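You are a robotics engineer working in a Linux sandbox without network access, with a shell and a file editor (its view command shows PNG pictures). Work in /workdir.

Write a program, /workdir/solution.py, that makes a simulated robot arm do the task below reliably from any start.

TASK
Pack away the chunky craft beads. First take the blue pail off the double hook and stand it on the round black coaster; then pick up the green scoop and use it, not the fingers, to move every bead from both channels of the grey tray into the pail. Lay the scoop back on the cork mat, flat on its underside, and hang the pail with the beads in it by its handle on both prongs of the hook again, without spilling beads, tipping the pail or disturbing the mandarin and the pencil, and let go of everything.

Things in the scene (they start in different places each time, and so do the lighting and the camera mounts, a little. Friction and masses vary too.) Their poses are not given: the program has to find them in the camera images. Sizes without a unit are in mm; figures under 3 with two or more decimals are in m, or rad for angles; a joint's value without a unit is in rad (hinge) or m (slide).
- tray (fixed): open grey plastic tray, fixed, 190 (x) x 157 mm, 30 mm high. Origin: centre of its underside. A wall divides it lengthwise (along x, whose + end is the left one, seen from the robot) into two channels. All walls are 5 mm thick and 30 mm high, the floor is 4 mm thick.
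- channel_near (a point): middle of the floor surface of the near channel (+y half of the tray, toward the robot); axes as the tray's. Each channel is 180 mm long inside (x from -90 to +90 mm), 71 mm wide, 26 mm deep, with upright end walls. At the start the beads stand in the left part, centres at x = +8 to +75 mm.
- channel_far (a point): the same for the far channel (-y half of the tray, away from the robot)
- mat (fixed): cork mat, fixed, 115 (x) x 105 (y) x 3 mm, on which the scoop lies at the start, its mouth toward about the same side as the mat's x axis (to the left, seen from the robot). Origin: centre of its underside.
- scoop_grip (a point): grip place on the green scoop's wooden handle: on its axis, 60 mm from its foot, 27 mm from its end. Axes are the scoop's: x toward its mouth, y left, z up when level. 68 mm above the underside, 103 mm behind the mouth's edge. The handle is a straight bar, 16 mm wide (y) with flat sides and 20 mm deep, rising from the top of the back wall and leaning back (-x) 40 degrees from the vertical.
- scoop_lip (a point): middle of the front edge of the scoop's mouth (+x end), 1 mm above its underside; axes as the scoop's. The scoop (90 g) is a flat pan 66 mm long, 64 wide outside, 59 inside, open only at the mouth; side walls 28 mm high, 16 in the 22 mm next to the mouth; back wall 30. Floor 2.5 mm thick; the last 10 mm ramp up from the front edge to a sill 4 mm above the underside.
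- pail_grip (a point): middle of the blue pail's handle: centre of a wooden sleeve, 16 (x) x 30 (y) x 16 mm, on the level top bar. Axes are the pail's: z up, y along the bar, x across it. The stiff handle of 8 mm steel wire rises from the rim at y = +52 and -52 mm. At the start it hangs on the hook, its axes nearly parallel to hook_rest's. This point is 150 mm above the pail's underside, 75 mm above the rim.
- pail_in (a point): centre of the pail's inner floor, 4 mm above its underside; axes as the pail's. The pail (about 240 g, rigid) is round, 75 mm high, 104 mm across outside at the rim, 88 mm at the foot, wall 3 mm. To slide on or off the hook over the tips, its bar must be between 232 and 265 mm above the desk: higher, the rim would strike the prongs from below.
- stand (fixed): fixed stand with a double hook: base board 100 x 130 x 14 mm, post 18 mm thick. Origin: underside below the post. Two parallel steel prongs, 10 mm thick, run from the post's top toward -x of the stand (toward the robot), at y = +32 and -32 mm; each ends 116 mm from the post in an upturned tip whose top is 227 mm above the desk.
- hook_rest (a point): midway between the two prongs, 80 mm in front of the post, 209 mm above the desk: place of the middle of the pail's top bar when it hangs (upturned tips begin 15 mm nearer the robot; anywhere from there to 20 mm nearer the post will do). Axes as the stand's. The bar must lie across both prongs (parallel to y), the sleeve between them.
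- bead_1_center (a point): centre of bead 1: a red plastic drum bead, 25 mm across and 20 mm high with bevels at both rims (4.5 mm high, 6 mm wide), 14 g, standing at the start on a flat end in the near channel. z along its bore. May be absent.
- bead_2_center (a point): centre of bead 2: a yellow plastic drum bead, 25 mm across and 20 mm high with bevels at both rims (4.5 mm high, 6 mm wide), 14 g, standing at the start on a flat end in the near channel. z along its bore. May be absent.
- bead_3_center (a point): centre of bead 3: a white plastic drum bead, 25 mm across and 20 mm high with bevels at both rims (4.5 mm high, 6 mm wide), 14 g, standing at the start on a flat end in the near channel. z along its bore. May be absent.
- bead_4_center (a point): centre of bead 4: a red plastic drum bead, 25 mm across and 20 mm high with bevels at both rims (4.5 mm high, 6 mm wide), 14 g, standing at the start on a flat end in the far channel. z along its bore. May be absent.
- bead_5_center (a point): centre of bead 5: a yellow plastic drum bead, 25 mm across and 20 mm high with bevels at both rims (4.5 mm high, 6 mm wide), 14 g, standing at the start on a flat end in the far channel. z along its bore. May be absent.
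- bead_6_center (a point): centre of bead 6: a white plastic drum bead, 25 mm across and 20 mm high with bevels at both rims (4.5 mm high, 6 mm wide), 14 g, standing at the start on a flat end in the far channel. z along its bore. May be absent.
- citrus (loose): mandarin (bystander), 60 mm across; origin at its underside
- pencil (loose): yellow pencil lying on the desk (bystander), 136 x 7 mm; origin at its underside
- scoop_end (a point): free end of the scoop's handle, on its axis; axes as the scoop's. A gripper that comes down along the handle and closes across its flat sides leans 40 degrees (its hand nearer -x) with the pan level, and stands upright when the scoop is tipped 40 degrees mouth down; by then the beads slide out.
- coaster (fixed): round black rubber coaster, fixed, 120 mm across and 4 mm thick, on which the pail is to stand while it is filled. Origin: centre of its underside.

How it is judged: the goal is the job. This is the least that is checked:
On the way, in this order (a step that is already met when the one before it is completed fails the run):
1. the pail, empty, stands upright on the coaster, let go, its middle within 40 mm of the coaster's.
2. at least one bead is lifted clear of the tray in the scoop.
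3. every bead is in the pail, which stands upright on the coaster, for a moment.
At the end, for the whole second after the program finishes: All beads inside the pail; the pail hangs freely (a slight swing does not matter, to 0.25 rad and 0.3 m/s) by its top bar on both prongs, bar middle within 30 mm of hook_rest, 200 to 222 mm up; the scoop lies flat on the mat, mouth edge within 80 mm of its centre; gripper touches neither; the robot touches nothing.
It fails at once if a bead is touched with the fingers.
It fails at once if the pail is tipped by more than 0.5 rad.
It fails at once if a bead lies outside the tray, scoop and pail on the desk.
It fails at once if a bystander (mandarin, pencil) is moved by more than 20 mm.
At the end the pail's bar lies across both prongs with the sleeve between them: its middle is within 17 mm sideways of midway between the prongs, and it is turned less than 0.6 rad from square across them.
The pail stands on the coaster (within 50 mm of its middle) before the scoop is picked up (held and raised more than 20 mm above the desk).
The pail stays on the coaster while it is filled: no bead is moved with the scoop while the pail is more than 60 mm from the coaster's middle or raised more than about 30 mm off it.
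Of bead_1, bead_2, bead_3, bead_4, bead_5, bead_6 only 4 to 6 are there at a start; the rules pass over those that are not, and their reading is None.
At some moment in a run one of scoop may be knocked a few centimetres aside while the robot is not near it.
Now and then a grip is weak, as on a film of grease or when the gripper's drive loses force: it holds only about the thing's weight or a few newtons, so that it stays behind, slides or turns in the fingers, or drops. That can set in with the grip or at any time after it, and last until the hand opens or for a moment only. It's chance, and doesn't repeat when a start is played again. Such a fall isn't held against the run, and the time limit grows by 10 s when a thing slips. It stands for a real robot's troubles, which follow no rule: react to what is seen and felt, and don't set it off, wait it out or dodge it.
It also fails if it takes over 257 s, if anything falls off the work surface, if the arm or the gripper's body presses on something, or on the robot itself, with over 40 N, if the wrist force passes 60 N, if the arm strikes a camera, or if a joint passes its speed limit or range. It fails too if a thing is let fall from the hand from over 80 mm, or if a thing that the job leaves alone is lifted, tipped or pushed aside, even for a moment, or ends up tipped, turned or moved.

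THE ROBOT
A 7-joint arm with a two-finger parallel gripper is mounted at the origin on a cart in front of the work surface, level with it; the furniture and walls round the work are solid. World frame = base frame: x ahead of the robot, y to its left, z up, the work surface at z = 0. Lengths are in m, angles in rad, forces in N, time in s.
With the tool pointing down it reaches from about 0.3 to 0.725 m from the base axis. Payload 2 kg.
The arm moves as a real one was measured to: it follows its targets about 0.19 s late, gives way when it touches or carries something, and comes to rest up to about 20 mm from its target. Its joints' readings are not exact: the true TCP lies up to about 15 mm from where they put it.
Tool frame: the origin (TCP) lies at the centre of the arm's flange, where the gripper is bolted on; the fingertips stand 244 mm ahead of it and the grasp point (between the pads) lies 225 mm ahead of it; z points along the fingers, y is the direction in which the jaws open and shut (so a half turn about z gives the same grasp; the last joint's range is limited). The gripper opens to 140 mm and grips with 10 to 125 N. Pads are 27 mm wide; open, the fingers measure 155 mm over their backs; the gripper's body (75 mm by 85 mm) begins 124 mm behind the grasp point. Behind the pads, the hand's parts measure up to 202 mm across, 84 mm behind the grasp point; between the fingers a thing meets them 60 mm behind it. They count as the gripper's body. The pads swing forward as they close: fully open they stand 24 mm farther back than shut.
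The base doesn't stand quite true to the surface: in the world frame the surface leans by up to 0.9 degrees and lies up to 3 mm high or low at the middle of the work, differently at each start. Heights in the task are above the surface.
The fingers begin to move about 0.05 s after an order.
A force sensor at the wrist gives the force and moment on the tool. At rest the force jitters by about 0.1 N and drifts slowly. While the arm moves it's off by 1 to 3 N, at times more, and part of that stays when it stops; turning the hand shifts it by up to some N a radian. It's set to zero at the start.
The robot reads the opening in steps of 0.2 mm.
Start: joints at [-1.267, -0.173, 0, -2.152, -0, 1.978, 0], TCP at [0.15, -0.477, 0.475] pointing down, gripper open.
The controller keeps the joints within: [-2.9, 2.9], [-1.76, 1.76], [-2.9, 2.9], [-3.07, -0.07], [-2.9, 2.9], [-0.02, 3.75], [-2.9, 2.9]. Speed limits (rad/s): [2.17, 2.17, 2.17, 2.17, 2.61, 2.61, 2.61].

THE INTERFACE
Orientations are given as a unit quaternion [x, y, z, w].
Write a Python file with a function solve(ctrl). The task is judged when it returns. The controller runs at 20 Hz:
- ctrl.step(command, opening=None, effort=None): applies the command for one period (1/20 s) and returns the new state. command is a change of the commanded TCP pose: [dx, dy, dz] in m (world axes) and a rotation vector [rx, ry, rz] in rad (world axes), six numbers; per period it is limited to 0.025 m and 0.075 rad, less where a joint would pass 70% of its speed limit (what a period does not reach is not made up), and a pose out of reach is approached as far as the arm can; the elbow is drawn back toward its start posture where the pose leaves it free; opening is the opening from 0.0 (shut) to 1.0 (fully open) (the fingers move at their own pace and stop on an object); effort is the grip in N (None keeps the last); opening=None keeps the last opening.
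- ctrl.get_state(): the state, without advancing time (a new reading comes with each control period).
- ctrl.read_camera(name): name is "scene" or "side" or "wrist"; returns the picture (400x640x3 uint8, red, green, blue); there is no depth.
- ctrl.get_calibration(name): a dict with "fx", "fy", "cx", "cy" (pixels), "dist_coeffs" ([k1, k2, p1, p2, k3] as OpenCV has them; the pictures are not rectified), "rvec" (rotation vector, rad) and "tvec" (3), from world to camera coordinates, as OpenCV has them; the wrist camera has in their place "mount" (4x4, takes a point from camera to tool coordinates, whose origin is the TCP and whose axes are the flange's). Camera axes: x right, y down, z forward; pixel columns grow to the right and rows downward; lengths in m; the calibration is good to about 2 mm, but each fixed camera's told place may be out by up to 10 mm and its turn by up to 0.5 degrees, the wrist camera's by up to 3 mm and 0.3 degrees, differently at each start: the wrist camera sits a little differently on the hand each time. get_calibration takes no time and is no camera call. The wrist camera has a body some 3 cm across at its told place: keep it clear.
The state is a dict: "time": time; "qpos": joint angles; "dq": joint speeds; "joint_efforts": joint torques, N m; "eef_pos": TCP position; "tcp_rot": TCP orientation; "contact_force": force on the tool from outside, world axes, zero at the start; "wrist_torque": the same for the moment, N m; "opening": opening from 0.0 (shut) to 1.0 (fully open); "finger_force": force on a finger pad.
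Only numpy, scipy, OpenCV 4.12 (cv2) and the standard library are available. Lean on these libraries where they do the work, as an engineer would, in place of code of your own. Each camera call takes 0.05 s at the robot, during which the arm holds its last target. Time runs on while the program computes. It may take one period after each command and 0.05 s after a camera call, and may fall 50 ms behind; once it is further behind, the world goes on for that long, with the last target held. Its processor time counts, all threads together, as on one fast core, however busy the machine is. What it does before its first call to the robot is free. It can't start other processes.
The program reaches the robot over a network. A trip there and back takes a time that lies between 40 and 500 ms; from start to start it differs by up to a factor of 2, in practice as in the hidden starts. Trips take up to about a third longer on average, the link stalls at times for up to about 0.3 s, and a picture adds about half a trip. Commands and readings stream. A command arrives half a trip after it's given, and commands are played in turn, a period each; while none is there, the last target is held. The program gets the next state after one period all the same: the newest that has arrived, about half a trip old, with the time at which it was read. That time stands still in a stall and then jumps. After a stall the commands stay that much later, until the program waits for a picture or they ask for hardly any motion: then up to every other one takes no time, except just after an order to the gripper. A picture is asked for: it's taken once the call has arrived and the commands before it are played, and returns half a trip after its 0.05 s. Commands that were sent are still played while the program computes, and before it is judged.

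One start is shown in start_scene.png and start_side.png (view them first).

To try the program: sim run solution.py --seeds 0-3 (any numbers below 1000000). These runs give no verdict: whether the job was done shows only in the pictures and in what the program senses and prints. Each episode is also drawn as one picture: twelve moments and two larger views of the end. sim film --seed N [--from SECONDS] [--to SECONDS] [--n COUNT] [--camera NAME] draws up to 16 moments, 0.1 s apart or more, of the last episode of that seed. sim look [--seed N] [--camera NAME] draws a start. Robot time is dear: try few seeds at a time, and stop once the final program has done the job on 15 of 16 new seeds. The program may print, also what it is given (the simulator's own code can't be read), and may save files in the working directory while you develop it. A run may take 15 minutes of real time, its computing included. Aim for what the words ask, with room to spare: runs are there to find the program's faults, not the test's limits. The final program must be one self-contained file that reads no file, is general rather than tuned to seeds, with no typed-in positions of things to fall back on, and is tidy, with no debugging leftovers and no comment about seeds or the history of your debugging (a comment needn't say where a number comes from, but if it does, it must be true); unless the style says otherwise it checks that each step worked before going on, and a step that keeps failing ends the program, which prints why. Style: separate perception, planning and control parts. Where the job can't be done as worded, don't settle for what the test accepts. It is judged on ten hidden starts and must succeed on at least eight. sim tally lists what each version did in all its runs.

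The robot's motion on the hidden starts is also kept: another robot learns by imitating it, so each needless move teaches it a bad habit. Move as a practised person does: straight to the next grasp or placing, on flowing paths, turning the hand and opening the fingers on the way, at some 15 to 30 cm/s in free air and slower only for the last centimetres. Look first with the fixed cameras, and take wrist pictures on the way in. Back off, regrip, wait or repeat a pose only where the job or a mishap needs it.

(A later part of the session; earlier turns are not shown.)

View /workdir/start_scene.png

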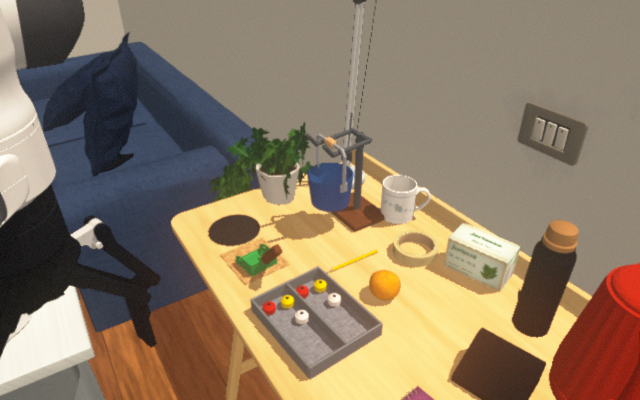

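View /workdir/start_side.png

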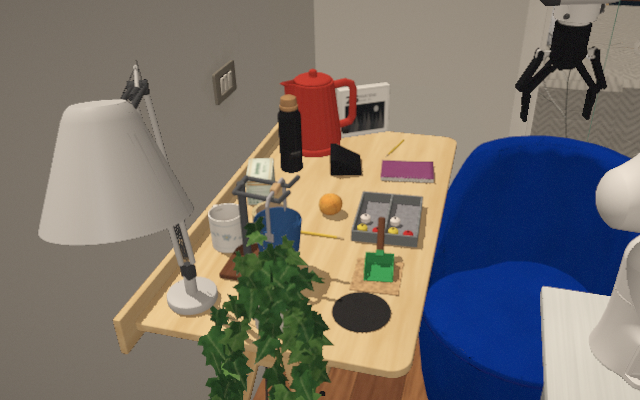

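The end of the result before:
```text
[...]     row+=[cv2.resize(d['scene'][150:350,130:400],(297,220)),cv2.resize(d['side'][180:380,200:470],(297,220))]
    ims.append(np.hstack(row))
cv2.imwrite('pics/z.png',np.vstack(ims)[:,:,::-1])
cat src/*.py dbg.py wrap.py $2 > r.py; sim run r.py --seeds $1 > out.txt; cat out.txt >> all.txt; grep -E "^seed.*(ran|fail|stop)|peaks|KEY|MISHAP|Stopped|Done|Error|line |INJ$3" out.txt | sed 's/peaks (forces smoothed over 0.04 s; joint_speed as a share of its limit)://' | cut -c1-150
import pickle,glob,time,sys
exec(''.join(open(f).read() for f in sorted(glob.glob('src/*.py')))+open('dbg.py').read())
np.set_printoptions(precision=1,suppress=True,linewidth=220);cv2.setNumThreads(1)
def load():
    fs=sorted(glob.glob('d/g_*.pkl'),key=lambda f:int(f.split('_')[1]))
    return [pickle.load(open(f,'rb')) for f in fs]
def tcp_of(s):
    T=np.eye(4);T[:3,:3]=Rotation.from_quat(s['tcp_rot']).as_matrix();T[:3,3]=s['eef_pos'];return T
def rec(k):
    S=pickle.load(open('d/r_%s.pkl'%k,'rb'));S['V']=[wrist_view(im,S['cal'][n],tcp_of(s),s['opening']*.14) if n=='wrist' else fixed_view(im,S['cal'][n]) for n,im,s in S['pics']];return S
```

View /workdir/pics/z.png

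```bash
cd /workdir && cat src/3_plan.py src/4_job.py
```

```bash
cd /workdir && cat src/2_control.py dbg.py wrap.py ends.py show.py
```

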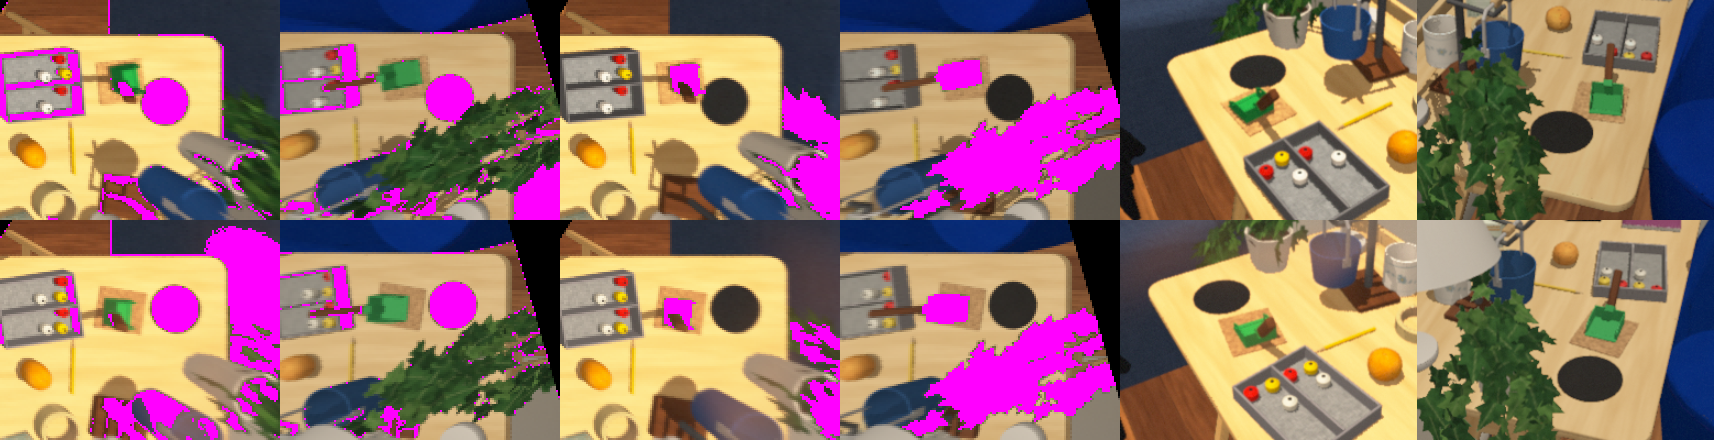

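```text

# ======================================================================= planning

FAST, CARRY, NEAR, SLOW, TOUCH = 0.28, 0.22, 0.14, 0.08, 0.04  # speeds, m/s

HAND_DOWN = np.diag([-1.0, 1, -1, 1])
PAIL_GRASP = PAIL_BAR @ pose(z=-0.004, yaw=90 * DEG) @ HAND_DOWN
# The hand leans less than the handle does, or the far channel would be out of reach.
SCOOP_GRASP = SCOOP_HANDLE @ pose(pitch=-14 * DEG) @ HAND_DOWN
HANDLE_WIDTH = 0.016

CHANNELS = {"near": 0.038, "far": -0.038}  # y in the tray's frame
ENTRY, END_WALL = -0.015, 0.090             # x in the tray's frame
OVER_TIPS = 0.042                           # lift that lets the pail's bar pass the hook's tips


def backed_off(grasp, distance):
    return grasp @ pose(z=-distance)


def half_turned_to(pail, yaw):
    """The pail looks the same after a half turn: the pose whose yaw is nearer the given one."""
    return pail if np.cos(yaw_of(pail) - yaw) >= 0 else pail @ pose(yaw=np.pi)


def centred_in_fingers(grip, grasp):
    """A thing's pose in the tool frame once the pads have shut on the flat sides of its handle."""
    handle = grip @ grasp
    return displaced(handle, np.r_[0, -handle[1, 3], 0, np.cross(handle[:3, 1], [0, 1, 0])]) @ inv(grasp)


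def arc(start, goal):
    """Waypoints for the empty hand that keep to the higher end's height while near that end."""
    high, low = (start, goal) if start[2, 3] > goal[2, 3] else (goal, start)
    via = displaced(high, 0.35 * difference(low, high) * [1, 1, 0, 1, 1, 1])
    return [(via, FAST), (goal, FAST)]


def pail_viewpoint(pail, extra):
    """Above the handle, and aside so that the fingers do not hide it."""
    return levelled(pail) @ pose(0, -0.035, 0.075 + extra) @ PAIL_GRASP


def scoop_viewpoint(scoop, extra):
    return backed_off(levelled(scoop) @ SCOOP_GRASP, 0.085 + extra)


def scoop_grasp(scoop, desk):
    """The usual grasp, or for a scoop that lies askew one that keeps the hand steep and off the desk."""
    pitch = -np.arcsin(scoop[2, 0])
    excess = pitch - np.clip(pitch, -20 * DEG, 35 * DEG)
    grasp = SCOOP_HANDLE @ pose(pitch=-excess) @ inv(SCOOP_HANDLE) @ SCOOP_GRASP
    return backed_off(grasp, max(0.0, desk + 0.027 - (scoop @ grasp)[2, 3]) / -(scoop @ grasp)[2, 2])


def hook_exit(hook):
    """Pail poses over its resting place and out in front, clear of the prongs."""
    above = raised(hook, OVER_TIPS)
    return above, above @ pose(x=-0.09)


def over_prongs(pail, hook):
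    return (inv(hook) @ pail)[0, 3] > -0.03


def on_prongs(pail, hook):
    """Whether the pail's bar rests on the hook, with the sleeve between the prongs."""
    x, y, z, _, _, turn = difference(inv(hook @ PAIL_BAR) @ half_turned_to(pail, yaw_of(hook)) @ PAIL_BAR, np.eye(4))
    return abs(x) < 0.02 and abs(y) < 0.013 and abs(z) < 0.012 and abs(turn) < 0.3


def on_coaster(pail, coaster):
    """Whether the pail stands in the coaster's middle with its bar across the scoop's way."""
    offset = difference(half_turned_to(pail, LEFTWARD), coaster)
    return norm(offset[:2]) < 0.015 and norm(offset[3:]) < 12 * DEG


def channel_holding(scoop, tray):
    """The channel in which the scoop lies, if any."""
    x, y, z = (inv(tray) @ scoop)[:3, 3]
    return next((name for name, middle in CHANNELS.items()
                 if abs(x) < END_WALL + 0.01 and abs(y - middle) < 0.01 and z < 0.015), None)


def in_channel(tray, channel, x, height, pitch):
    """The scoop with its lip at x along a channel, `height` above the floor, `pitch` degrees mouth down."""
    return tray @ pose(x, CHANNELS[channel], 0.004 + height, pitch=pitch * DEG)


def at_pail(pail, x, height, pitch):
    """The scoop with its lip x past the pail's bar, `height` above the rim, `pitch` degrees mouth down."""
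    return levelled(half_turned_to(pail, LEFTWARD)) @ pose(x, 0, 0.075 + height, pitch=pitch * DEG)


def stroke(tray, channel, start, floor):
    """Along the floor from x = start to the end wall, flattening the scoop on the way."""
    points = [(start + 0.001, 13, NEAR), (0.020, 4, 0.11)] if start < 0 else []
    points += [(max(start, END_WALL - 0.025), 3, SLOW), (END_WALL + 0.002, 3, 0.06)]
    return [(in_channel(tray, channel, x, floor, pitch), speed) for x, pitch, speed in points]


def pouring_path(tray, channel, pail):
    """Up along the end wall, which keeps the beads in until the mouth is raised, then to the pail."""
    return [(in_channel(tray, channel, END_WALL, 0.020, -10), SLOW),
            (in_channel(tray, channel, END_WALL - 0.001, 0.045, -14), NEAR),
            (in_channel(tray, channel, END_WALL + 0.012, 0.072, -14), CARRY),
            (at_pail(pail, -0.045, 0.030, -10), CARRY),
            (at_pail(pail, -0.016, 0.018, 8), CARRY),
            (at_pail(pail, -0.011, -0.002, 50), CARRY)]


def leaving_pail(pail):
    return [(at_pail(pail, -0.040, 0.025, 38), CARRY), (at_pail(pail, -0.085, 0.015, 20), FAST)]


# ======================================================================== the job

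PAIL_WEIGHT, SCOOP_WEIGHT, BEAD_WEIGHT = 2.4, 0.9, 0.14  # N
PAIL_EFFORT, SCOOP_EFFORT = 80, 110                      # N
LYING_FLAT = 12 * DEG                                    # the most that the mat's edge tilts the scoop
TRIES, MOST_PASSES = 4, 9


class Job:
    """Poses are kept as the arm reads them, each measured with the wrist camera from close by.

    `seen` holds the same things as the scene camera places them, up to a few centimetres off.
    """

    def __init__(self, ctrl):
        self.ctrl = ctrl
        self.arm = Arm(ctrl)
        self.seen = survey(self.fixed_view("scene"), self.fixed_view("side"))
        self.seen_to_arm = np.eye(4)
        self.pail = self.seen["pail"]
        self.hook = self.coaster = self.scoop = self.mat = self.tray = None
        self.held, self.grip = None, None   # name of the thing in the hand, its pose in the tool frame
        self.way_out = []                   # waypoints that begin the next move, clearing what is near
        self.scoop_fell = False
        self.loaded_from = None             # the channel whose beads are in the scoop
        self.channels_to_do = list(CHANNELS)
        self.passes, self.beads_poured = 0, 0
        self.stand_back = 0.0               # extra distance for a second look at what was not found

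    # ------------------------------------------------------------------ looking

    def fixed_view(self, name):
        return fixed_view(self.ctrl.read_camera(name), self.ctrl.get_calibration(name))

    def wrist_view(self, free=True):
        self.arm.settle(free=free)
        picture = self.ctrl.read_camera("wrist")
        self.arm.state = self.ctrl.get_state()
        return wrist_view(picture, self.ctrl.get_calibration("wrist"), self.arm.tcp, self.arm.width)

    def first_look(self, view):
        """From over the hook: find it, the pail and the coaster, and how far the scene camera is off."""
        pail, hook = find_hung_pail(view, self.pail)
        guess = pose(*(pail - self.seen["pail"])[:3, 3]) @ self.seen["coaster"]
        coaster = locate("coaster", COASTER, [view], guess, 0.03, 0, 0.016, sigma=FROM_CLOSE)
        self.pail, self.hook = pail, hook
        self.coaster = pose(*coaster[:2, 3], hook[2, 3] - HANGING[2, 3], LEFTWARD)
        self.seen_to_arm = pose(*(self.coaster - self.seen["coaster"])[:3, 3])
        self.scoop, self.mat, self.tray = (self.seen_to_arm @ self.seen[name] for name in ("scoop", "mat", "tray"))
        LOG('hook', fmt(hook), 'coaster', fmt(self.coaster))

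    def pail_is_up(self):
        return self.pail[2, 3] > self.coaster[2, 3] + 0.03

    def look_at_pail(self):
        """Go over the pail and measure it, on the hook or standing."""
        self.travel(pail_viewpoint(self.pail, self.stand_back), 0.075)
        view = self.wrist_view()
        if self.hook is None:
            self.first_look(view)
        elif self.pail_is_up():
            try:
                self.pail = locate("pail", PAIL, [view], self.hook, 0.03, 20 * DEG, 0,
                                   [(STAND, self.hook @ inv(HANGING))], (10, 10, 2, 3, 3, 5), least=0.55)
            except NotSeen:
                self.pail = find_standing_pail(view, at_height(self.pail, self.coaster[2, 3]))
        else:
            self.pail = find_standing_pail(view, self.pail)
        self.pail = half_turned_to(self.pail, 45 * DEG)
        LOG('pail', fmt(self.pail))

    def look_at_scoop(self):
        """Go over the scoop's handle and measure the scoop, and the mat if it lies there."""
        fell = self.scoop_fell or tilt_of(self.scoop) > LYING_FLAT
        self.scoop_fell = True  # so that the next look searches widely, should this one fail
        self.travel(scoop_viewpoint(self.scoop, self.stand_back + 0.045 * fell), 0.09)
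        view = self.wrist_view()
        if fell:
            self.scoop = find_fallen_scoop(view, at_height(self.scoop, self.mat[2, 3] + 0.003))
        if abs(self.scoop[2, 1]) > np.sin(40 * DEG):
            raise Failure("the scoop has fallen on its side, where its handle cannot be grasped")
        if tilt_of(self.scoop) <= LYING_FLAT and self.scoop[2, 3] < self.mat[2, 3] + 0.02:
            near_mat = norm((self.scoop - self.mat)[:2, 3]) < 0.11
            if near_mat:
                with suppress(NotSeen):  # the mat is then taken to be where the fixed cameras put it
                    self.mat = locate("mat", MAT, [view], self.mat, 0.016, 4 * DEG, 0.008, [(SCOOP, self.scoop)],
                                      (10, 10, 8, 0.5, 0.5, 5))
            self.scoop = find_scoop([view], at_height(self.scoop, self.mat[2, 3] + 0.003), self.mat if near_mat else None)
        self.scoop_fell = False
        LOG('scoop', fmt(self.scoop), 'mat', fmt(self.mat))

    def spot_scoop(self, scene):
        """Update the scoop's pose from the scene camera, in case it has been knocked."""
        last = at_height(inv(self.seen_to_arm) @ self.scoop, self.seen["mat"][2, 3] + 0.003)
        self.seen["scoop"] = find_scoop([scene], last, self.seen["mat"])
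        self.scoop = self.seen_to_arm @ levelled(self.seen["scoop"])
        LOG('spotted', fmt(inv(self.seen['mat']) @ self.seen['scoop']))

    def check_scoop_in_hand(self, view, others=()):
        """Measure the scoop in the fingers; it must not have turned or slid in them."""
        expected = self.in_hand()
        fit = find_held_scoop(view, expected, others)
        change = difference(inv(expected) @ fit.pose, np.eye(4))
        LOG('in hand', fmt(inv(expected) @ fit.pose), round(fit.support, 2))
        if fit.support > 0.45:
            self.grip = inv(self.arm.tcp) @ fit.pose
        if fit.support <= 0.45 or norm(change[:3]) > 0.007 or abs(change[4]) > 5 * DEG:
            raise Mishap("the scoop has moved in the fingers")

    def measure_tray(self, view, reach):
        self.tray = locate("tray", TRAY, [view], self.tray, reach, 3 * DEG, 0.6 * reach, [(SCOOP, self.in_hand())],
                           FROM_CLOSE, count=5)
        LOG('tray', fmt(self.tray))

    # ------------------------------------------------------------------ handling

    def in_hand(self):
        return self.arm.tcp @ self.grip

    def travel(self, goal, width):
        """Move the empty hand, opening the fingers on the way."""
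        way, self.way_out = self.way_out, []
        start = way[-1][0] if way else self.arm.target @ GRASP_POINT
        self.arm.set_fingers(width)
        self.arm.move(way + arc(start, goal))

    def carry(self, waypoints, until=None, may_stop=lambda: True, **options):
        """Move the held thing. A weak grip ends the move wherever stopping is safer than going on."""
        def watch():
            if self.arm.weakened and may_stop():
                raise Mishap(f"the grip on the {self.held} has gone weak")
            return until is not None and until()

        way, self.way_out = self.way_out, []
        return self.arm.move(way + waypoints, self.grip, until=watch, **options)

    def grasp(self, name, thing, grasp, effort):
        """Come down along the fingers and shut them on a handle."""
        arm, goal = self.arm, thing @ grasp
        arm.set_fingers(0.05)
        aside = abs((inv(goal) @ arm.target @ GRASP_POINT)[1, 3])
        unloaded = arm.force

        def blocked():
            return norm(arm.force - unloaded) > 8

        if arm.move([(backed_off(goal, 0.055 if aside < 0.012 else 0.08), NEAR), (backed_off(goal, 0.015), NEAR),
                     (goal, SLOW)], until=blocked) or arm.settle(3 * MM, timeout=1.0, until=blocked):
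            arm.yield_to_contact()
            if norm(difference(goal, arm.tcp @ GRASP_POINT)[:3]) > 0.018:
                raise Mishap(f"something is in the way of the {name}'s handle")
        grip = centred_in_fingers(inv(arm.tcp) @ thing, grasp)
        arm.set_fingers(0, effort)
        widths = deque(maxlen=3)
        for _ in range(30):
            stamp = arm.time
            arm.step(arm.target, free=False)
            if arm.time > stamp:
                widths.append(arm.width)
            if arm.width < 2 * HANDLE_WIDTH and len(widths) == 3 and np.ptp(widths) < 0.5 * MM:
                break
        LOG('closed', arm.width, arm.state['finger_force'])
        if abs(arm.width - HANDLE_WIDTH) > 0.006:
            raise Mishap(f"the fingers did not shut on the {name}'s handle")
        self.held, self.grip, arm.holding, arm.weakened = name, grip, True, False

    def set_down(self, waypoints, place, may_stop=lambda: False):
        """Carry the thing along waypoints, lower it onto its place until that is felt, and let go."""
        arm = self.arm
        unloaded = [arm.force[2]]

        def height():
            return self.in_hand()[2, 3] - place[2, 3]

        def landed():
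            if height() > 0.025 or norm((self.in_hand() - place)[:2, 3]) > 0.015:
                unloaded[0] = arm.force[2]
            return arm.force[2] - unloaded[0] > (1.8 if height() < 0.010 else 5.0)

        felt = self.carry(waypoints + [(raised(place, 0.013), NEAR), (raised(place, -0.018), TOUCH)], landed, may_stop)
        for _ in range(0 if felt else 10):
            arm.step(arm.target, free=False)
            felt = felt or landed()
        LOG('set down', felt, difference(self.in_hand(), place) * 1e3)
        if not felt and not arm.weakened:
            raise Mishap(f"the {self.held} did not come to rest on anything")
        rested = raised(place, height())
        arm.carry(0)
        arm.move([(rested, NEAR)], self.grip, free=False, blend=0.15)
        self.let_go()
        return rested if felt and not arm.weakened and height() < 0.010 else place

    def let_go(self):
        arm = self.arm
        self.held, arm.holding, arm.press = None, False, np.zeros(3)
        arm.carry(0)
        arm.set_fingers(0.05)
        for _ in range(30):
            with suppress(Mishap):  # opening the fingers ends any pressing
                arm.step(arm.target, free=False)
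            if arm.width > HANDLE_WIDTH + 0.008:
                break
        else:
            raise Failure("the fingers do not open")
        self.way_out = [(backed_off(arm.target @ GRASP_POINT, 0.06), CARRY)]

    # ------------------------------------------------------------------ the pail

    def take_pail(self):
        """Grasp the pail and plan its way off the hook or the desk."""
        self.grasp("pail", self.pail, PAIL_GRASP, PAIL_EFFORT)
        self.arm.carry(PAIL_WEIGHT + self.beads_poured * BEAD_WEIGHT, transform(self.grip, [0, 0, 0.045]))
        if self.pail_is_up():
            above, clear = hook_exit(pose(*self.pail[:3, 3], yaw_of(self.hook)))
            self.way_out = [(raised(above, 0.003), NEAR), (clear, NEAR)]
        else:
            self.way_out = [(raised(self.pail, 0.045), NEAR)]

    def stand_pail(self, height=0.045, **options):
        place = raised(self.coaster, 0.004)
        self.pail = self.set_down([(raised(place, height), CARRY)], place, **options)

    def pail_to_coaster(self):
        self.look_at_pail()
        if on_coaster(self.pail, self.coaster):
            return
        self.take_pail()
        self.stand_pail(may_stop=lambda: over_prongs(self.arm.target @ self.grip, self.hook))
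        scene = self.fixed_view("scene")
        wanted = pose(*self.seen["coaster"][:3, 3], LEFTWARD) @ pose(z=0.004)
        found = locate("pail on the coaster", PAIL, [scene], wanted, 0.03, 10 * DEG, sigma=(20, 20, 1, 1, 1, 5))
        LOG('on coaster', fmt(inv(wanted) @ found))
        if not on_coaster(found, wanted):
            raise Mishap("the pail does not stand in the middle of the coaster")
        with suppress(NotSeen):  # the wrist camera looks for it anyway
            self.spot_scoop(scene)

    def hang_pail(self):
        self.look_at_pail()
        if on_prongs(self.pail, self.hook):
            return
        self.take_pail()
        above, clear = hook_exit(self.hook)
        self.carry([(clear, CARRY)])
        view = self.wrist_view()
        held = locate("pail in the hand", PAIL, [view], self.in_hand(), 0.006, 0, 0.016, sigma=(3, 5, 6, 4, 1, 1))
        LOG('in hand', fmt(inv(self.in_hand()) @ held))
        if self.arm.weakened or norm((held @ PAIL_BAR - self.in_hand() @ PAIL_BAR)[:3, 3]) > 0.010:
            self.grip = inv(self.arm.tcp) @ held
            raise Mishap("the pail has moved in the fingers")
        self.pail = self.set_down([(above, NEAR)], self.hook)
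        self.look_at_pail()
        if not on_prongs(self.pail, self.hook):
            raise Mishap("the pail does not hang on both prongs")

    # ------------------------------------------------------------------ the scoop

    def take_scoop(self):
        """Grasp the scoop. One that lies askew is first put on the mat and then taken properly."""
        for _ in range(2):
            self.look_at_scoop()
            self.grasp("scoop", self.scoop, scoop_grasp(self.scoop, self.mat[2, 3]), SCOOP_EFFORT)
            self.arm.carry(SCOOP_WEIGHT, transform(self.grip, [-0.055, 0, 0.025]))
            self.way_out = [(raised(self.scoop, 0.06), CARRY)]
            if tilt_of(self.scoop) <= LYING_FLAT:
                return
            self.lay_scoop_down()
        raise Mishap("the scoop does not lie flat")

    def lip(self, channel):
        """Where the scoop's lip is: along the channel, across it, above its floor."""
        return (inv(in_channel(self.tray, channel, 0, 0, 0)) @ self.in_hand())[:3, 3]

    def dip(self, channel):
        """Lower the scoop, mouth first, to the floor behind the beads. False if it lands on something else."""
        arm = self.arm
        self.carry([(in_channel(self.tray, channel, 0.025, 0.056, 0), FAST)])
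        view = self.wrist_view()
        self.check_scoop_in_hand(view)
        self.measure_tray(view, 0.02)
        unloaded = arm.force[2]

        def landed():
            height = self.lip(channel)[2]
            return height < 0.034 and arm.force[2] - unloaded > (1.5 if height < 0.010 else 3.0)

        self.carry([(in_channel(self.tray, channel, ENTRY, 0.038, 14), NEAR),
                    (in_channel(self.tray, channel, ENTRY, 0.012, 14), 0.06),
                    (in_channel(self.tray, channel, ENTRY, -0.020, 14), TOUCH)], landed)
        LOG('floor', self.lip(channel) * 1e3, arm.force[2] - unloaded)
        if abs(self.lip(channel)[2]) > 0.012:
            self.way_out = [(in_channel(self.tray, channel, ENTRY, 0.056, 10), NEAR)]
            return False
        return True

    def sweep(self, channel):
        """Slide the scoop along the floor to the end wall, which pushes the beads over its lip.

        Returns about how many beads it has taken up, or None if it did not get there.
        """
        arm, axes = self.arm, self.tray[:3, :3]
        start, _, floor = self.lip(channel)
        press = np.array([0.9, 0, -2.8])
        arm.press_point = self.grip[:3, 3]

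        def steer():
            press[1] = np.clip(press[1] - 30 * self.lip(channel)[1], -1.5, 1.5)
            arm.press = axes @ press
            LOG(' ', self.lip(channel) * 1e3, press, axes.T @ arm.force, arm.state['wrist_torque'] * 10)

        self.carry(stroke(self.tray, channel, start, floor), steer, free=False)
        # A bead can jam on the edge of a side wall: press harder and work the scoop from side to side.
        for i in range(90):
            if self.lip(channel)[0] > END_WALL - 0.005 or arm.weakened:
                break
            press[0] = min(press[0] + 0.25, 6.0)
            sideways = 3.5 * np.sin(2 * np.pi * max(0, i - 14) * PERIOD / 1.2)
            arm.press = axes @ (press + [0, sideways, 0])
            arm.step(arm.target, free=False)
            LOG(' ', self.lip(channel) * 1e3, axes.T @ arm.press, axes.T @ arm.force, arm.state['wrist_torque'] * 10)
        arm.press = axes @ [1.5, 0, -1.5]
        view = self.wrist_view(free=False)
        self.check_scoop_in_hand(view)
        with suppress(NotSeen):  # the measurement on the way in still holds
            self.measure_tray(view, 0.006)
        arm.press = np.zeros(3)
        LOG('swept', i, self.lip(channel) * 1e3, 'fill', scoop_fill(view, self.in_hand()))
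        if self.lip(channel)[0] < END_WALL - 0.008:
            self.way_out = [(in_channel(self.tray, channel, 0.03, floor + 0.002, 6), SLOW),
                            (in_channel(self.tray, channel, 0.02, 0.056, 0), NEAR)]
            return None
        return round(scoop_fill(view, self.in_hand()))

    def pour(self, channel, beads):
        arm = self.arm
        self.loaded_from = channel
        arm.carry(SCOOP_WEIGHT + beads * BEAD_WEIGHT, transform(self.grip, [-0.05, 0, 0.025]))
        self.carry(pouring_path(self.tray, channel, self.pail), may_stop=lambda: self.lip(channel)[0] < END_WALL + 0.01)
        arm.carry(SCOOP_WEIGHT, transform(self.grip, [-0.055, 0, 0.025]))
        self.loaded_from, self.beads_poured = None, self.beads_poured + beads
        for steeper in (60, None):
            view = self.wrist_view()
            with suppress(NotSeen):  # the pail is then taken to be where it was put
                self.pail = locate("pail", PAIL, [view], self.pail, 0.016, 4 * DEG, 0.008,
                                   [(SCOOP, self.in_hand())], (10, 10, 4, 1, 1, 3))
            fill = scoop_fill(view, find_held_scoop(view, self.in_hand(), [(PAIL_HANDLE, self.pail)]).pose, self.pail)
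            LOG('poured', fill, fmt(inv(self.pail) @ self.in_hand()))
            if fill < 0.3 or arm.weakened:
                break
            if steeper is None:
                raise Mishap("a bead does not leave the scoop")
            self.carry([(at_pail(self.pail, -0.018, 0.002, steeper), FAST)], blend=0.2)
        self.way_out = leaving_pail(self.pail)

    def fill_pail(self):
        if not self.channels_to_do:
            return
        self.take_scoop()
        lying_in = channel_holding(self.scoop, self.tray)
        while self.channels_to_do:
            self.passes += 1
            if self.passes > MOST_PASSES:
                raise Failure("the beads cannot be scooped out of the tray")
            channel = lying_in or self.channels_to_do[0]
            if lying_in:
                self.way_out, lying_in = [], None
            elif not self.dip(channel):
                continue
            beads = self.sweep(channel)
            if beads is None:
                continue
            self.pour(channel, beads)
            left = beads_in_tray(self.fixed_view("scene"), self.seen["tray"])
            # A spot that the scoop has just swept over without taking anything up is no bead.
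            self.channels_to_do = [name for name, y in CHANNELS.items()
                                   if (name != channel and name in self.channels_to_do)
                                   or (name == channel and beads and any(bead[1] * y > 0 for bead in left))]

    def lay_scoop_down(self, pitch=0.0, clearance=0.055, **options):
        place = self.mat @ pose(z=0.003) @ inv(PAN_CENTRE) @ pose(pitch=pitch)
        self.scoop = levelled(self.set_down([(raised(place, clearance), CARRY)], place, **options))

    def return_scoop(self):
        if self.held != "scoop":
            self.take_scoop()
        self.way_out = self.way_out[:1]
        self.lay_scoop_down(may_stop=lambda: self.in_hand()[2, 3] < self.mat[2, 3] + 0.006)

    # ------------------------------------------------------------------ mishaps

    def rest_pail(self, gone):
        """Put the pail on the nearer of hook and coaster, or note where it must have fallen."""
        here = levelled(self.in_hand())
        on_hook = over_prongs(here, self.hook)
        if gone:
            self.pail = self.hook if on_hook else at_height(here, self.coaster[2, 3])
        elif on_hook and here[2, 3] > self.hook[2, 3] + 0.008:
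            self.pail = self.set_down([(at_height(self.hook, here[2, 3]), NEAR)], self.hook)
        elif not on_hook and here[2, 3] > self.pail[2, 3] + 0.008:
            self.stand_pail(min(0.045, here[2, 3] - self.coaster[2, 3]))

    def rest_scoop(self, gone):
        """Put the scoop in its channel if it holds beads, else on the mat, or note where it must have fallen."""
        here = self.in_hand()
        lifted = here[2, 3] > self.mat[2, 3] + 0.012
        self.scoop, self.scoop_fell = at_height(levelled(here), self.mat[2, 3] + 0.003), gone or self.arm.weakened
        if gone or not lifted:
            return
        if self.loaded_from:
            place = in_channel(self.tray, self.loaded_from, END_WALL - 0.004, 0, 0)
            self.scoop = self.set_down([(at_height(place @ pose(pitch=-8 * DEG), here[2, 3]), CARRY)], place)
            return
        if norm((here - self.pail)[:2, 3]) < 0.06:
            self.way_out = leaving_pail(self.pail)[:1]
        else:
            self.way_out = [(at_height(here, max(here[2, 3], self.mat[2, 3] + 0.07)), CARRY)]
        self.carry([(raised(self.mat @ inv(PAN_CENTRE), 0.07), CARRY)], may_stop=lambda: False)
        fit = find_held_scoop(self.wrist_view(), self.in_hand())
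        if fit.support > 0.45:
            self.grip = inv(self.arm.tcp) @ fit.pose
        self.lay_scoop_down(max(0.0, tilt_of(self.in_hand()) - 20 * DEG), clearance=0.015)

    def recover(self):
        """Stop, leave what is in the hand in a safe place, and get ready to look for it again."""
        arm = self.arm
        arm.press, self.way_out = np.zeros(3), []
        if norm(arm.force) > 10:
            arm.yield_to_contact()
        for _ in range(2):  # a thing on its way to a safe place may still fall
            with suppress(Mishap):
                if self.held:
                    (self.rest_pail if self.held == "pail" else self.rest_scoop)(gone=not arm.holding)
                break
            if norm(arm.force) > 10:
                arm.yield_to_contact()
                break
        self.loaded_from = None
        self.let_go()

    def attempt(self, what, step):
        self.stand_back = 0.0
        for _ in range(TRIES):
            try:
                return step()
            except Mishap as mishap:
                reason = str(mishap)
                print(f"While trying to {what}: {reason}.")
                LOG('MISHAP', mishap)
                unseen = isinstance(mishap, NotSeen)
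            if unseen and not self.held:
                self.stand_back += 0.025
            else:
                self.recover()
        raise Failure(f"could not {what}: {reason}")

    def run(self):
        self.attempt("stand the pail on the coaster", self.pail_to_coaster)
        self.attempt("move the beads into the pail", self.fill_pail)
        self.attempt("lay the scoop on the mat", self.return_scoop)
        self.attempt("hang the pail on the hook", self.hang_pail)
        for _ in range(TRIES):
            self.attempt("find the scoop", lambda: self.spot_scoop(self.fixed_view("scene")))
            if on_mat(self.seen["scoop"], self.seen["mat"]):
                return
            self.attempt("lay the scoop on the mat", self.return_scoop)
            self.travel(raised(self.way_out[-1][0], 0.05), 0.06)
        raise Failure("the scoop does not stay on the mat")


def solve(ctrl):
    try:
        Job(ctrl).run()
        print("Done.")
    except (Failure, Mishap) as reason:
        print(f"Stopped: {reason}.")
```

```text

# ======================================================================== control

PERIOD = 0.05
GRASP_POINT = pose(z=0.225)
FULL_OPENING = 0.140

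# Modified Denavit-Hartenberg rows (a, d, alpha) and the arm's impedance and friction.
LINKS = [(0, .333, 0), (0, 0, -90 * DEG), (0, .316, 90 * DEG), (.0825, 0, 90 * DEG),
         (-.0825, .384, -90 * DEG), (0, 0, 90 * DEG), (.088, .107, 90 * DEG)]
JOINT_STIFFNESS = np.diag([40., 30, 50, 25, 35, 25, 10])
TOOL_STIFFNESS = np.array([400., 400, 400, 15, 15, 15])
JOINT_DAMPING = np.diag([4., 6, 5, 5, 3, 2, 1])
TOOL_DAMPING = np.array([37., 37, 37, 2, 2, 2])
JOINT_FRICTION = np.array([.9, 1.33, .72, .95, .81, .72, .53])
HAND_EXCESS = 2.2
HAND_MOMENT = np.array([-.17, .06, .36])
JOINT_BIAS = np.array([.13, .06, -.55, -.04, .24, -.08, .14])
ELBOW_RETURN = np.array([0, 0, .033, 0, .033, 0, 0])


def kinematics(q):
    """TCP pose and Jacobian at joint angles q."""
    T, axes, origins = np.eye(4), [], []
    for (a, d, alpha), angle in zip(LINKS, q):
        ca, sa, c, s = np.cos(alpha), np.sin(alpha), np.cos(angle), np.sin(angle)
        T = T @ np.array([[c, -s, 0, a], [s * ca, c * ca, -sa, -d * sa],
                          [s * sa, c * sa, ca, d * ca], [0, 0, 0, 1]])
        axes.append(T[:3, 2])
        origins.append(T[:3, 3])
    return T, np.hstack([np.cross(axes, T[:3, 3] - np.array(origins)), axes]).T


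def smooth_path(start, waypoints, blend):
    """One pose per period along (pose, speed) waypoints, corners rounded over `blend` s."""
    lever = 0.28  # a radian of turning takes as long as this many metres of travel
    base = start
    knots, times = [np.zeros(6)], [0.0]
    for T, speed in waypoints:
        knot = difference(T, base)
        leg = knot - knots[-1]
        times.append(times[-1] + max(norm(leg[:3]), lever * norm(leg[3:]), 1e-4) / speed)
        knots.append(knot)
    window = np.hanning(round(blend / PERIOD) + 2)[1:-1]
    t = np.arange(2 - len(window), np.ceil(times[-1] / PERIOD) + len(window)) * PERIOD
    path = [np.convolve(np.interp(t, times, k), window / window.sum(), "valid") for k in np.array(knots).T]
    return [displaced(base, v) for v in np.array(path).T]


class Arm:
    """Streams paths to the robot, making up for friction, load and slow drift."""

    def __init__(self, ctrl):
        self.ctrl = ctrl
        self.state = ctrl.get_state()
        self.target = self.tcp           # where the TCP is meant to be
        self.commanded = self.tcp        # what the robot has been told
        self.q = np.array(self.state["qpos"], float)
        self.q_told = self.q.copy()
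        self.recent = deque([self.target], maxlen=12)
        self.forces = deque([self.state["contact_force"]], maxlen=4)
        self.sliding = np.zeros(7)       # direction in which each joint last moved
        self.trim = np.zeros(6)
        self.load, self.load_wanted, self.load_point = 0.0, 0.0, np.zeros(3)
        self.press, self.press_point = np.zeros(3), np.zeros(3)  # force to apply; where, in the tool frame
        self.holding = False
        self.weakened = False            # the grip has lost its force at some time since it began
        self.guarded = True
        self.order = {}

    @property
    def tcp(self):
        T = np.eye(4)
        T[:3, :3] = Rotation.from_quat(self.state["tcp_rot"]).as_matrix()
        T[:3, 3] = self.state["eef_pos"]
        return T

    @property
    def force(self):
        return np.mean(self.forces, axis=0)

    @property
    def width(self):
        return self.state["opening"] * FULL_OPENING

    @property
    def time(self):
        return self.state["time"]

    def set_fingers(self, width, effort=None):
        """The order goes out with the next step."""
        self.order = dict(opening=width / FULL_OPENING, effort=effort)

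    def carry(self, weight, point=(0, 0, 0)):
        """Tell the weight in the hand, in N, and where it acts, in the tool frame."""
        self.load_wanted = weight
        if weight:
            self.load_point = np.array(point, float)

    def _feed_forward(self, target):
        """Offset of the command whose spring torques cancel friction, damping and load."""
        T, J = kinematics(self.q)
        elbow = np.linalg.svd(J)[2][-1]
        elbow *= np.sign(elbow[2])
        compliance = inv(JOINT_STIFFNESS + J.T * TOOL_STIFFNESS @ J)
        damping = (JOINT_DAMPING + J.T * TOOL_DAMPING @ J) / PERIOD
        self.load += np.clip(self.load_wanted - self.load, -0.4, 0.4)
        up = np.array([0, 0, 1.0])
        wrench = np.r_[(HAND_EXCESS + self.load) * up,
                       np.cross(target[:3, :3] @ (self.load * self.load_point + HAND_MOMENT), up)]
        wrench += np.r_[self.press, np.cross(target[:3, :3] @ self.press_point, self.press)]
        # The elbow's swing is not commanded: try a range, keep the one its spring agrees with.
        swings = np.linspace(-1, 1, 61) ** 3 * 0.03
        dq = J.T @ np.linalg.solve(J @ J.T + 1e-4 * np.eye(6), difference(target, T)) + np.outer(swings, elbow)
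        sliding = np.clip(self.sliding + np.clip(dq / 0.0007, -0.6, 0.6), -1, 1)
        stretch = (0.92 * JOINT_FRICTION * sliding + JOINT_BIAS + J.T @ wrench) @ compliance
        drag = dq @ damping @ compliance
        drawn_back = self.q_told - ELBOW_RETURN * self.q_told
        best = np.argmin(abs((self.q + dq + stretch + drag - drawn_back) @ elbow))
        self.q += dq[best]
        self.sliding = sliding[best]
        offset = stretch[best]
        self.q_told = self.q + offset + elbow * ((drawn_back - self.q - offset) @ elbow)
        return J @ offset

    def _track_error(self):
        """Error against the nearest point of the recent path, which the link's delay leaves alone."""
        tcp = self.tcp
        errors = np.array([difference(T, tcp) for T in self.recent])
        weight = np.array([1, 1, 1, .1, .1, .1])
        a, leg = errors[:-1], np.diff(errors, axis=0)
        u = np.clip(-(a * leg) @ weight / (leg ** 2 @ weight + 1e-12), 0, 1)
        nearest = a + u[:, None] * leg
        speed = np.sqrt(leg ** 2 @ weight).max() / PERIOD
        return nearest[np.argmin(nearest ** 2 @ weight)], speed

    def step(self, target, free=True):
        """One period toward a TCP pose. Drift is trimmed only in free air."""
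        self.target = target
        self.recent.append(target)
        if free:
            error, speed = self._track_error()
            limit = np.array([.015, .015, .015, .04, .04, .04])
            self.trim = np.clip(self.trim + 0.06 / (1 + (speed / 0.04) ** 2) * error, -limit, limit)
        aim = displaced(target, self.trim)
        command = difference(displaced(aim, self._feed_forward(aim)), self.commanded)
        command /= max(1, norm(command[:3]) / 0.024, norm(command[3:]) / 0.07)
        self.commanded = displaced(self.commanded, command)
        self.state = self.ctrl.step(command, **self.order)
        self.order = {}
        self.forces.append(self.state["contact_force"])
        self.weakened |= self.holding and self.state["finger_force"] < 45
        if self.holding and self.width < 0.007:
            self.holding = False
            raise Mishap("the thing has slipped out of the fingers")
        if self.guarded and norm(self.force) > 22:
            raise Mishap("the hand has met an obstacle")

    def move(self, waypoints, frame=GRASP_POINT, free=True, until=None, blend=0.5):
        """Lead `frame` (given in the tool frame) through waypoints. True if `until` stopped it."""
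        to_tcp = inv(frame)
        for T in smooth_path(self.target @ frame, waypoints, blend):
            self.step(T @ to_tcp, free)
            if until is not None and until():
                return True
        return False

    def yield_to_contact(self):
        """Take the target back to where the arm is, which ends its pressing on an obstacle."""
        self.guarded = False
        with suppress(Mishap):
            self.move([(self.tcp @ GRASP_POINT, 0.3)], free=False, blend=0.2)
            self.settle(free=False)
        self.guarded = True

    def settle(self, tolerance=np.inf, free=True, timeout=2.0, until=None):
        """Wait until the grasp point is at rest within tolerance of its target. True if `until` ended it."""
        seen = deque(maxlen=3)
        for _ in range(round(timeout / PERIOD)):
            stamp = self.time
            self.step(self.target, free)
            if until is not None and until():
                return True
            if self.time > stamp:
                seen.append((self.tcp @ GRASP_POINT)[:3, 3])
            if (len(seen) == seen.maxlen and norm(seen[-1] - seen[0]) < 0.6 * MM
                    and norm((self.target @ GRASP_POINT)[:3, 3] - seen[-1]) < tolerance):
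                break
        return False
FITS=[]
def LOG(*a): pass
def DBG(name,shape,views,T,support,others=()): FITS.append((name,shape,views,T,support,others))
def draw(f,size=320,k=0):
    name,shape,views,T,support,others=f;v=views[k];p,n=shape.outline(T,v,others);px=v.project(transform(T,p))
    if len(px)==0: return np.zeros((size,size,3),np.uint8)
    c=(px.max(0)+px.min(0))/2;h=(px.max(0)-px.min(0)).max()*.6+4;s=size/2/h
    im=cv2.warpAffine(v.colour,np.array([[s,0,size/2-s*c[0]],[0,s,size/2-s*c[1]]]),(size,size),flags=cv2.INTER_CUBIC)
    im=(255*(im.clip(0,255)/255)**.75).astype(np.uint8)[:,:,::-1].copy()
    for q in (px-c)*s+size/2: cv2.circle(im,(int(q[0]*4),int(q[1]*4)),5,(255,0,255),-1,cv2.LINE_AA,2)
    cv2.putText(im,'%s %.2f'%(name,support),(2,14),0,.5,(255,255,0),1);return im
def sheet(fits,cols,size=320,fn='pics/z.png'):
    ims=[draw(f,size) for f in fits];ims+=[0*ims[0]]*(-len(ims)%cols)
    cv2.imwrite(fn,np.vstack([np.hstack(ims[i:i+cols]) for i in range(0,len(ims),cols)]))
def fmt(T): return np.r_[T[:3,3]*1e3,Rotation.from_matrix(T[:3,:3]).as_euler('ZYX',degrees=True)].round(1)

import pickle, time, traceback
np.set_printoptions(precision=1,suppress=True,linewidth=220)
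_S={'pics':[],'states':[],'log':[]}
def LOG(*a):
    line='%6.2f '%_S['c'].get_state()['time']+' '.join(str(round(x,4)) if isinstance(x,float) else str(x) for x in a);_S['log'].append(line)
    if a[0]!=' ': print(line)
class Rec:
    def __init__(s,c): s.c=c
    def step(s,*a,**k):
        st=s.c.step(*a,**k);_S['states'].append(st);return st
    def get_state(s): return s.c.get_state()
    def get_calibration(s,n): return s.c.get_calibration(n)
    def read_camera(s,n):
        im=s.c.read_camera(n);_S['pics'].append((n,im,s.c.get_state()));return im
_solve=solve
def solve(ctrl):
    _S['c']=ctrl;key='%d'%abs(ctrl.get_calibration('scene')['tvec']@[1e5,1e6,1e4]);print('KEY',key)
    try: _solve(Rec(ctrl))
    except Exception: print(traceback.format_exc())
    LOG('supports',' '.join('%s:%.2f'%(f[0][:5],f[4]) for f in FITS))
    _S.pop('c');_S['cal']={n:ctrl.get_calibration(n) for n in('scene','side','wrist')}
    _S['fits']=[(f[0],[k for k,v in globals().items() if v is f[1]][0],[(v.colour.clip(0,255).astype(np.uint8),v.focal,v.centre,v.from_world) for v in f[2][:1]],f[3],f[4],f[2][0].project(transform(f[3],f[1].outline(f[3],f[2][0],f[5])[0]))) for f in FITS]
    pickle.dump(_S,open('d/r_%s.pkl'%key,'wb'))
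import pickle,re,cv2,numpy as np,sys
t=open('out.txt').read();ims=[]
for seed,key in re.findall(r'seed (\d+): .*?KEY (\d+)',t,re.S):
    S=pickle.load(open('d/r_%s.pkl'%key,'rb'));P=S['pics']
    w=[p for p in P if p[0]=='wrist' and p[2]['eef_pos'][0]>.65][-1][1];sc=[p for p in P if p[0]=='scene']
    a=cv2.resize(w[70:270,250:450],(300,300),interpolation=cv2.INTER_CUBIC);a=(255*(a/255)**.7).astype(np.uint8)
    b=cv2.resize(sc[-1][1][115:395,190:400],(225,300));c=cv2.resize(sc[0][1][255:395,230:390][:,:],(115,100));c=np.vstack([c,np.zeros((200,115,3),np.uint8)])
    im=np.hstack([c,a,b])[:,:,::-1].copy();cv2.putText(im,seed,(5,150),0,1,(255,255,0),2);ims.append(im)
ims+=[0*ims[0]]*(-len(ims)%3);cv2.imwrite('pics/z.png',np.vstack([np.hstack(ims[i:i+3]) for i in range(0,len(ims),3)]))
import pickle,sys,cv2,numpy as np
S=pickle.load(open('d/r_%s.pkl'%sys.argv[1],'rb'));mode=sys.argv[2]
def grid(ims,cols):
    ims+=[0*ims[0]]*(-len(ims)%cols);cv2.imwrite('pics/z.png',np.vstack([np.hstack(ims[i:i+cols]) for i in range(0,len(ims),cols)]))
if mode=='log': print('\n'.join(S['log']))
if mode=='pics':
    idx=eval(sys.argv[3]) if len(sys.argv)>3 else range(2,len(S['pics']));ims=[]
    for i in idx:
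        im=S['pics'][i][1][:,:,::-1].copy();cv2.putText(im,'%d %.1f'%(i,S['pics'][i][2]['time']),(2,14),0,.6,(255,255,0),2);ims.append(im)
    grid(ims,3 if len(ims)>4 else 2)
if mode=='fits':
    ims=[];size=380
    for i,(name,_,v,T,sup,px) in enumerate(S['fits']):
        if i<6 or len(px)==0 or (len(sys.argv)>3 and i not in eval(sys.argv[3])): continue
        c=(px.max(0)+px.min(0))/2;h=(px.max(0)-px.min(0)).max()*.65+4;s=size/2/h
        im=cv2.warpAffine(v[0][0],np.array([[s,0,size/2-s*c[0]],[0,s,size/2-s*c[1]]]),(size,size),flags=cv2.INTER_CUBIC)
        im=(255*(im/255)**.75).astype(np.uint8)[:,:,::-1].copy()
        for q in (px-c)*s+size/2: cv2.circle(im,(int(q[0]*4),int(q[1]*4)),5,(255,0,255),-1,cv2.LINE_AA,2)
        cv2.putText(im,'%d %s %.2f'%(i,name,sup),(2,14),0,.5,(255,255,0),1);ims.append(im)
    grid(ims,5)
```

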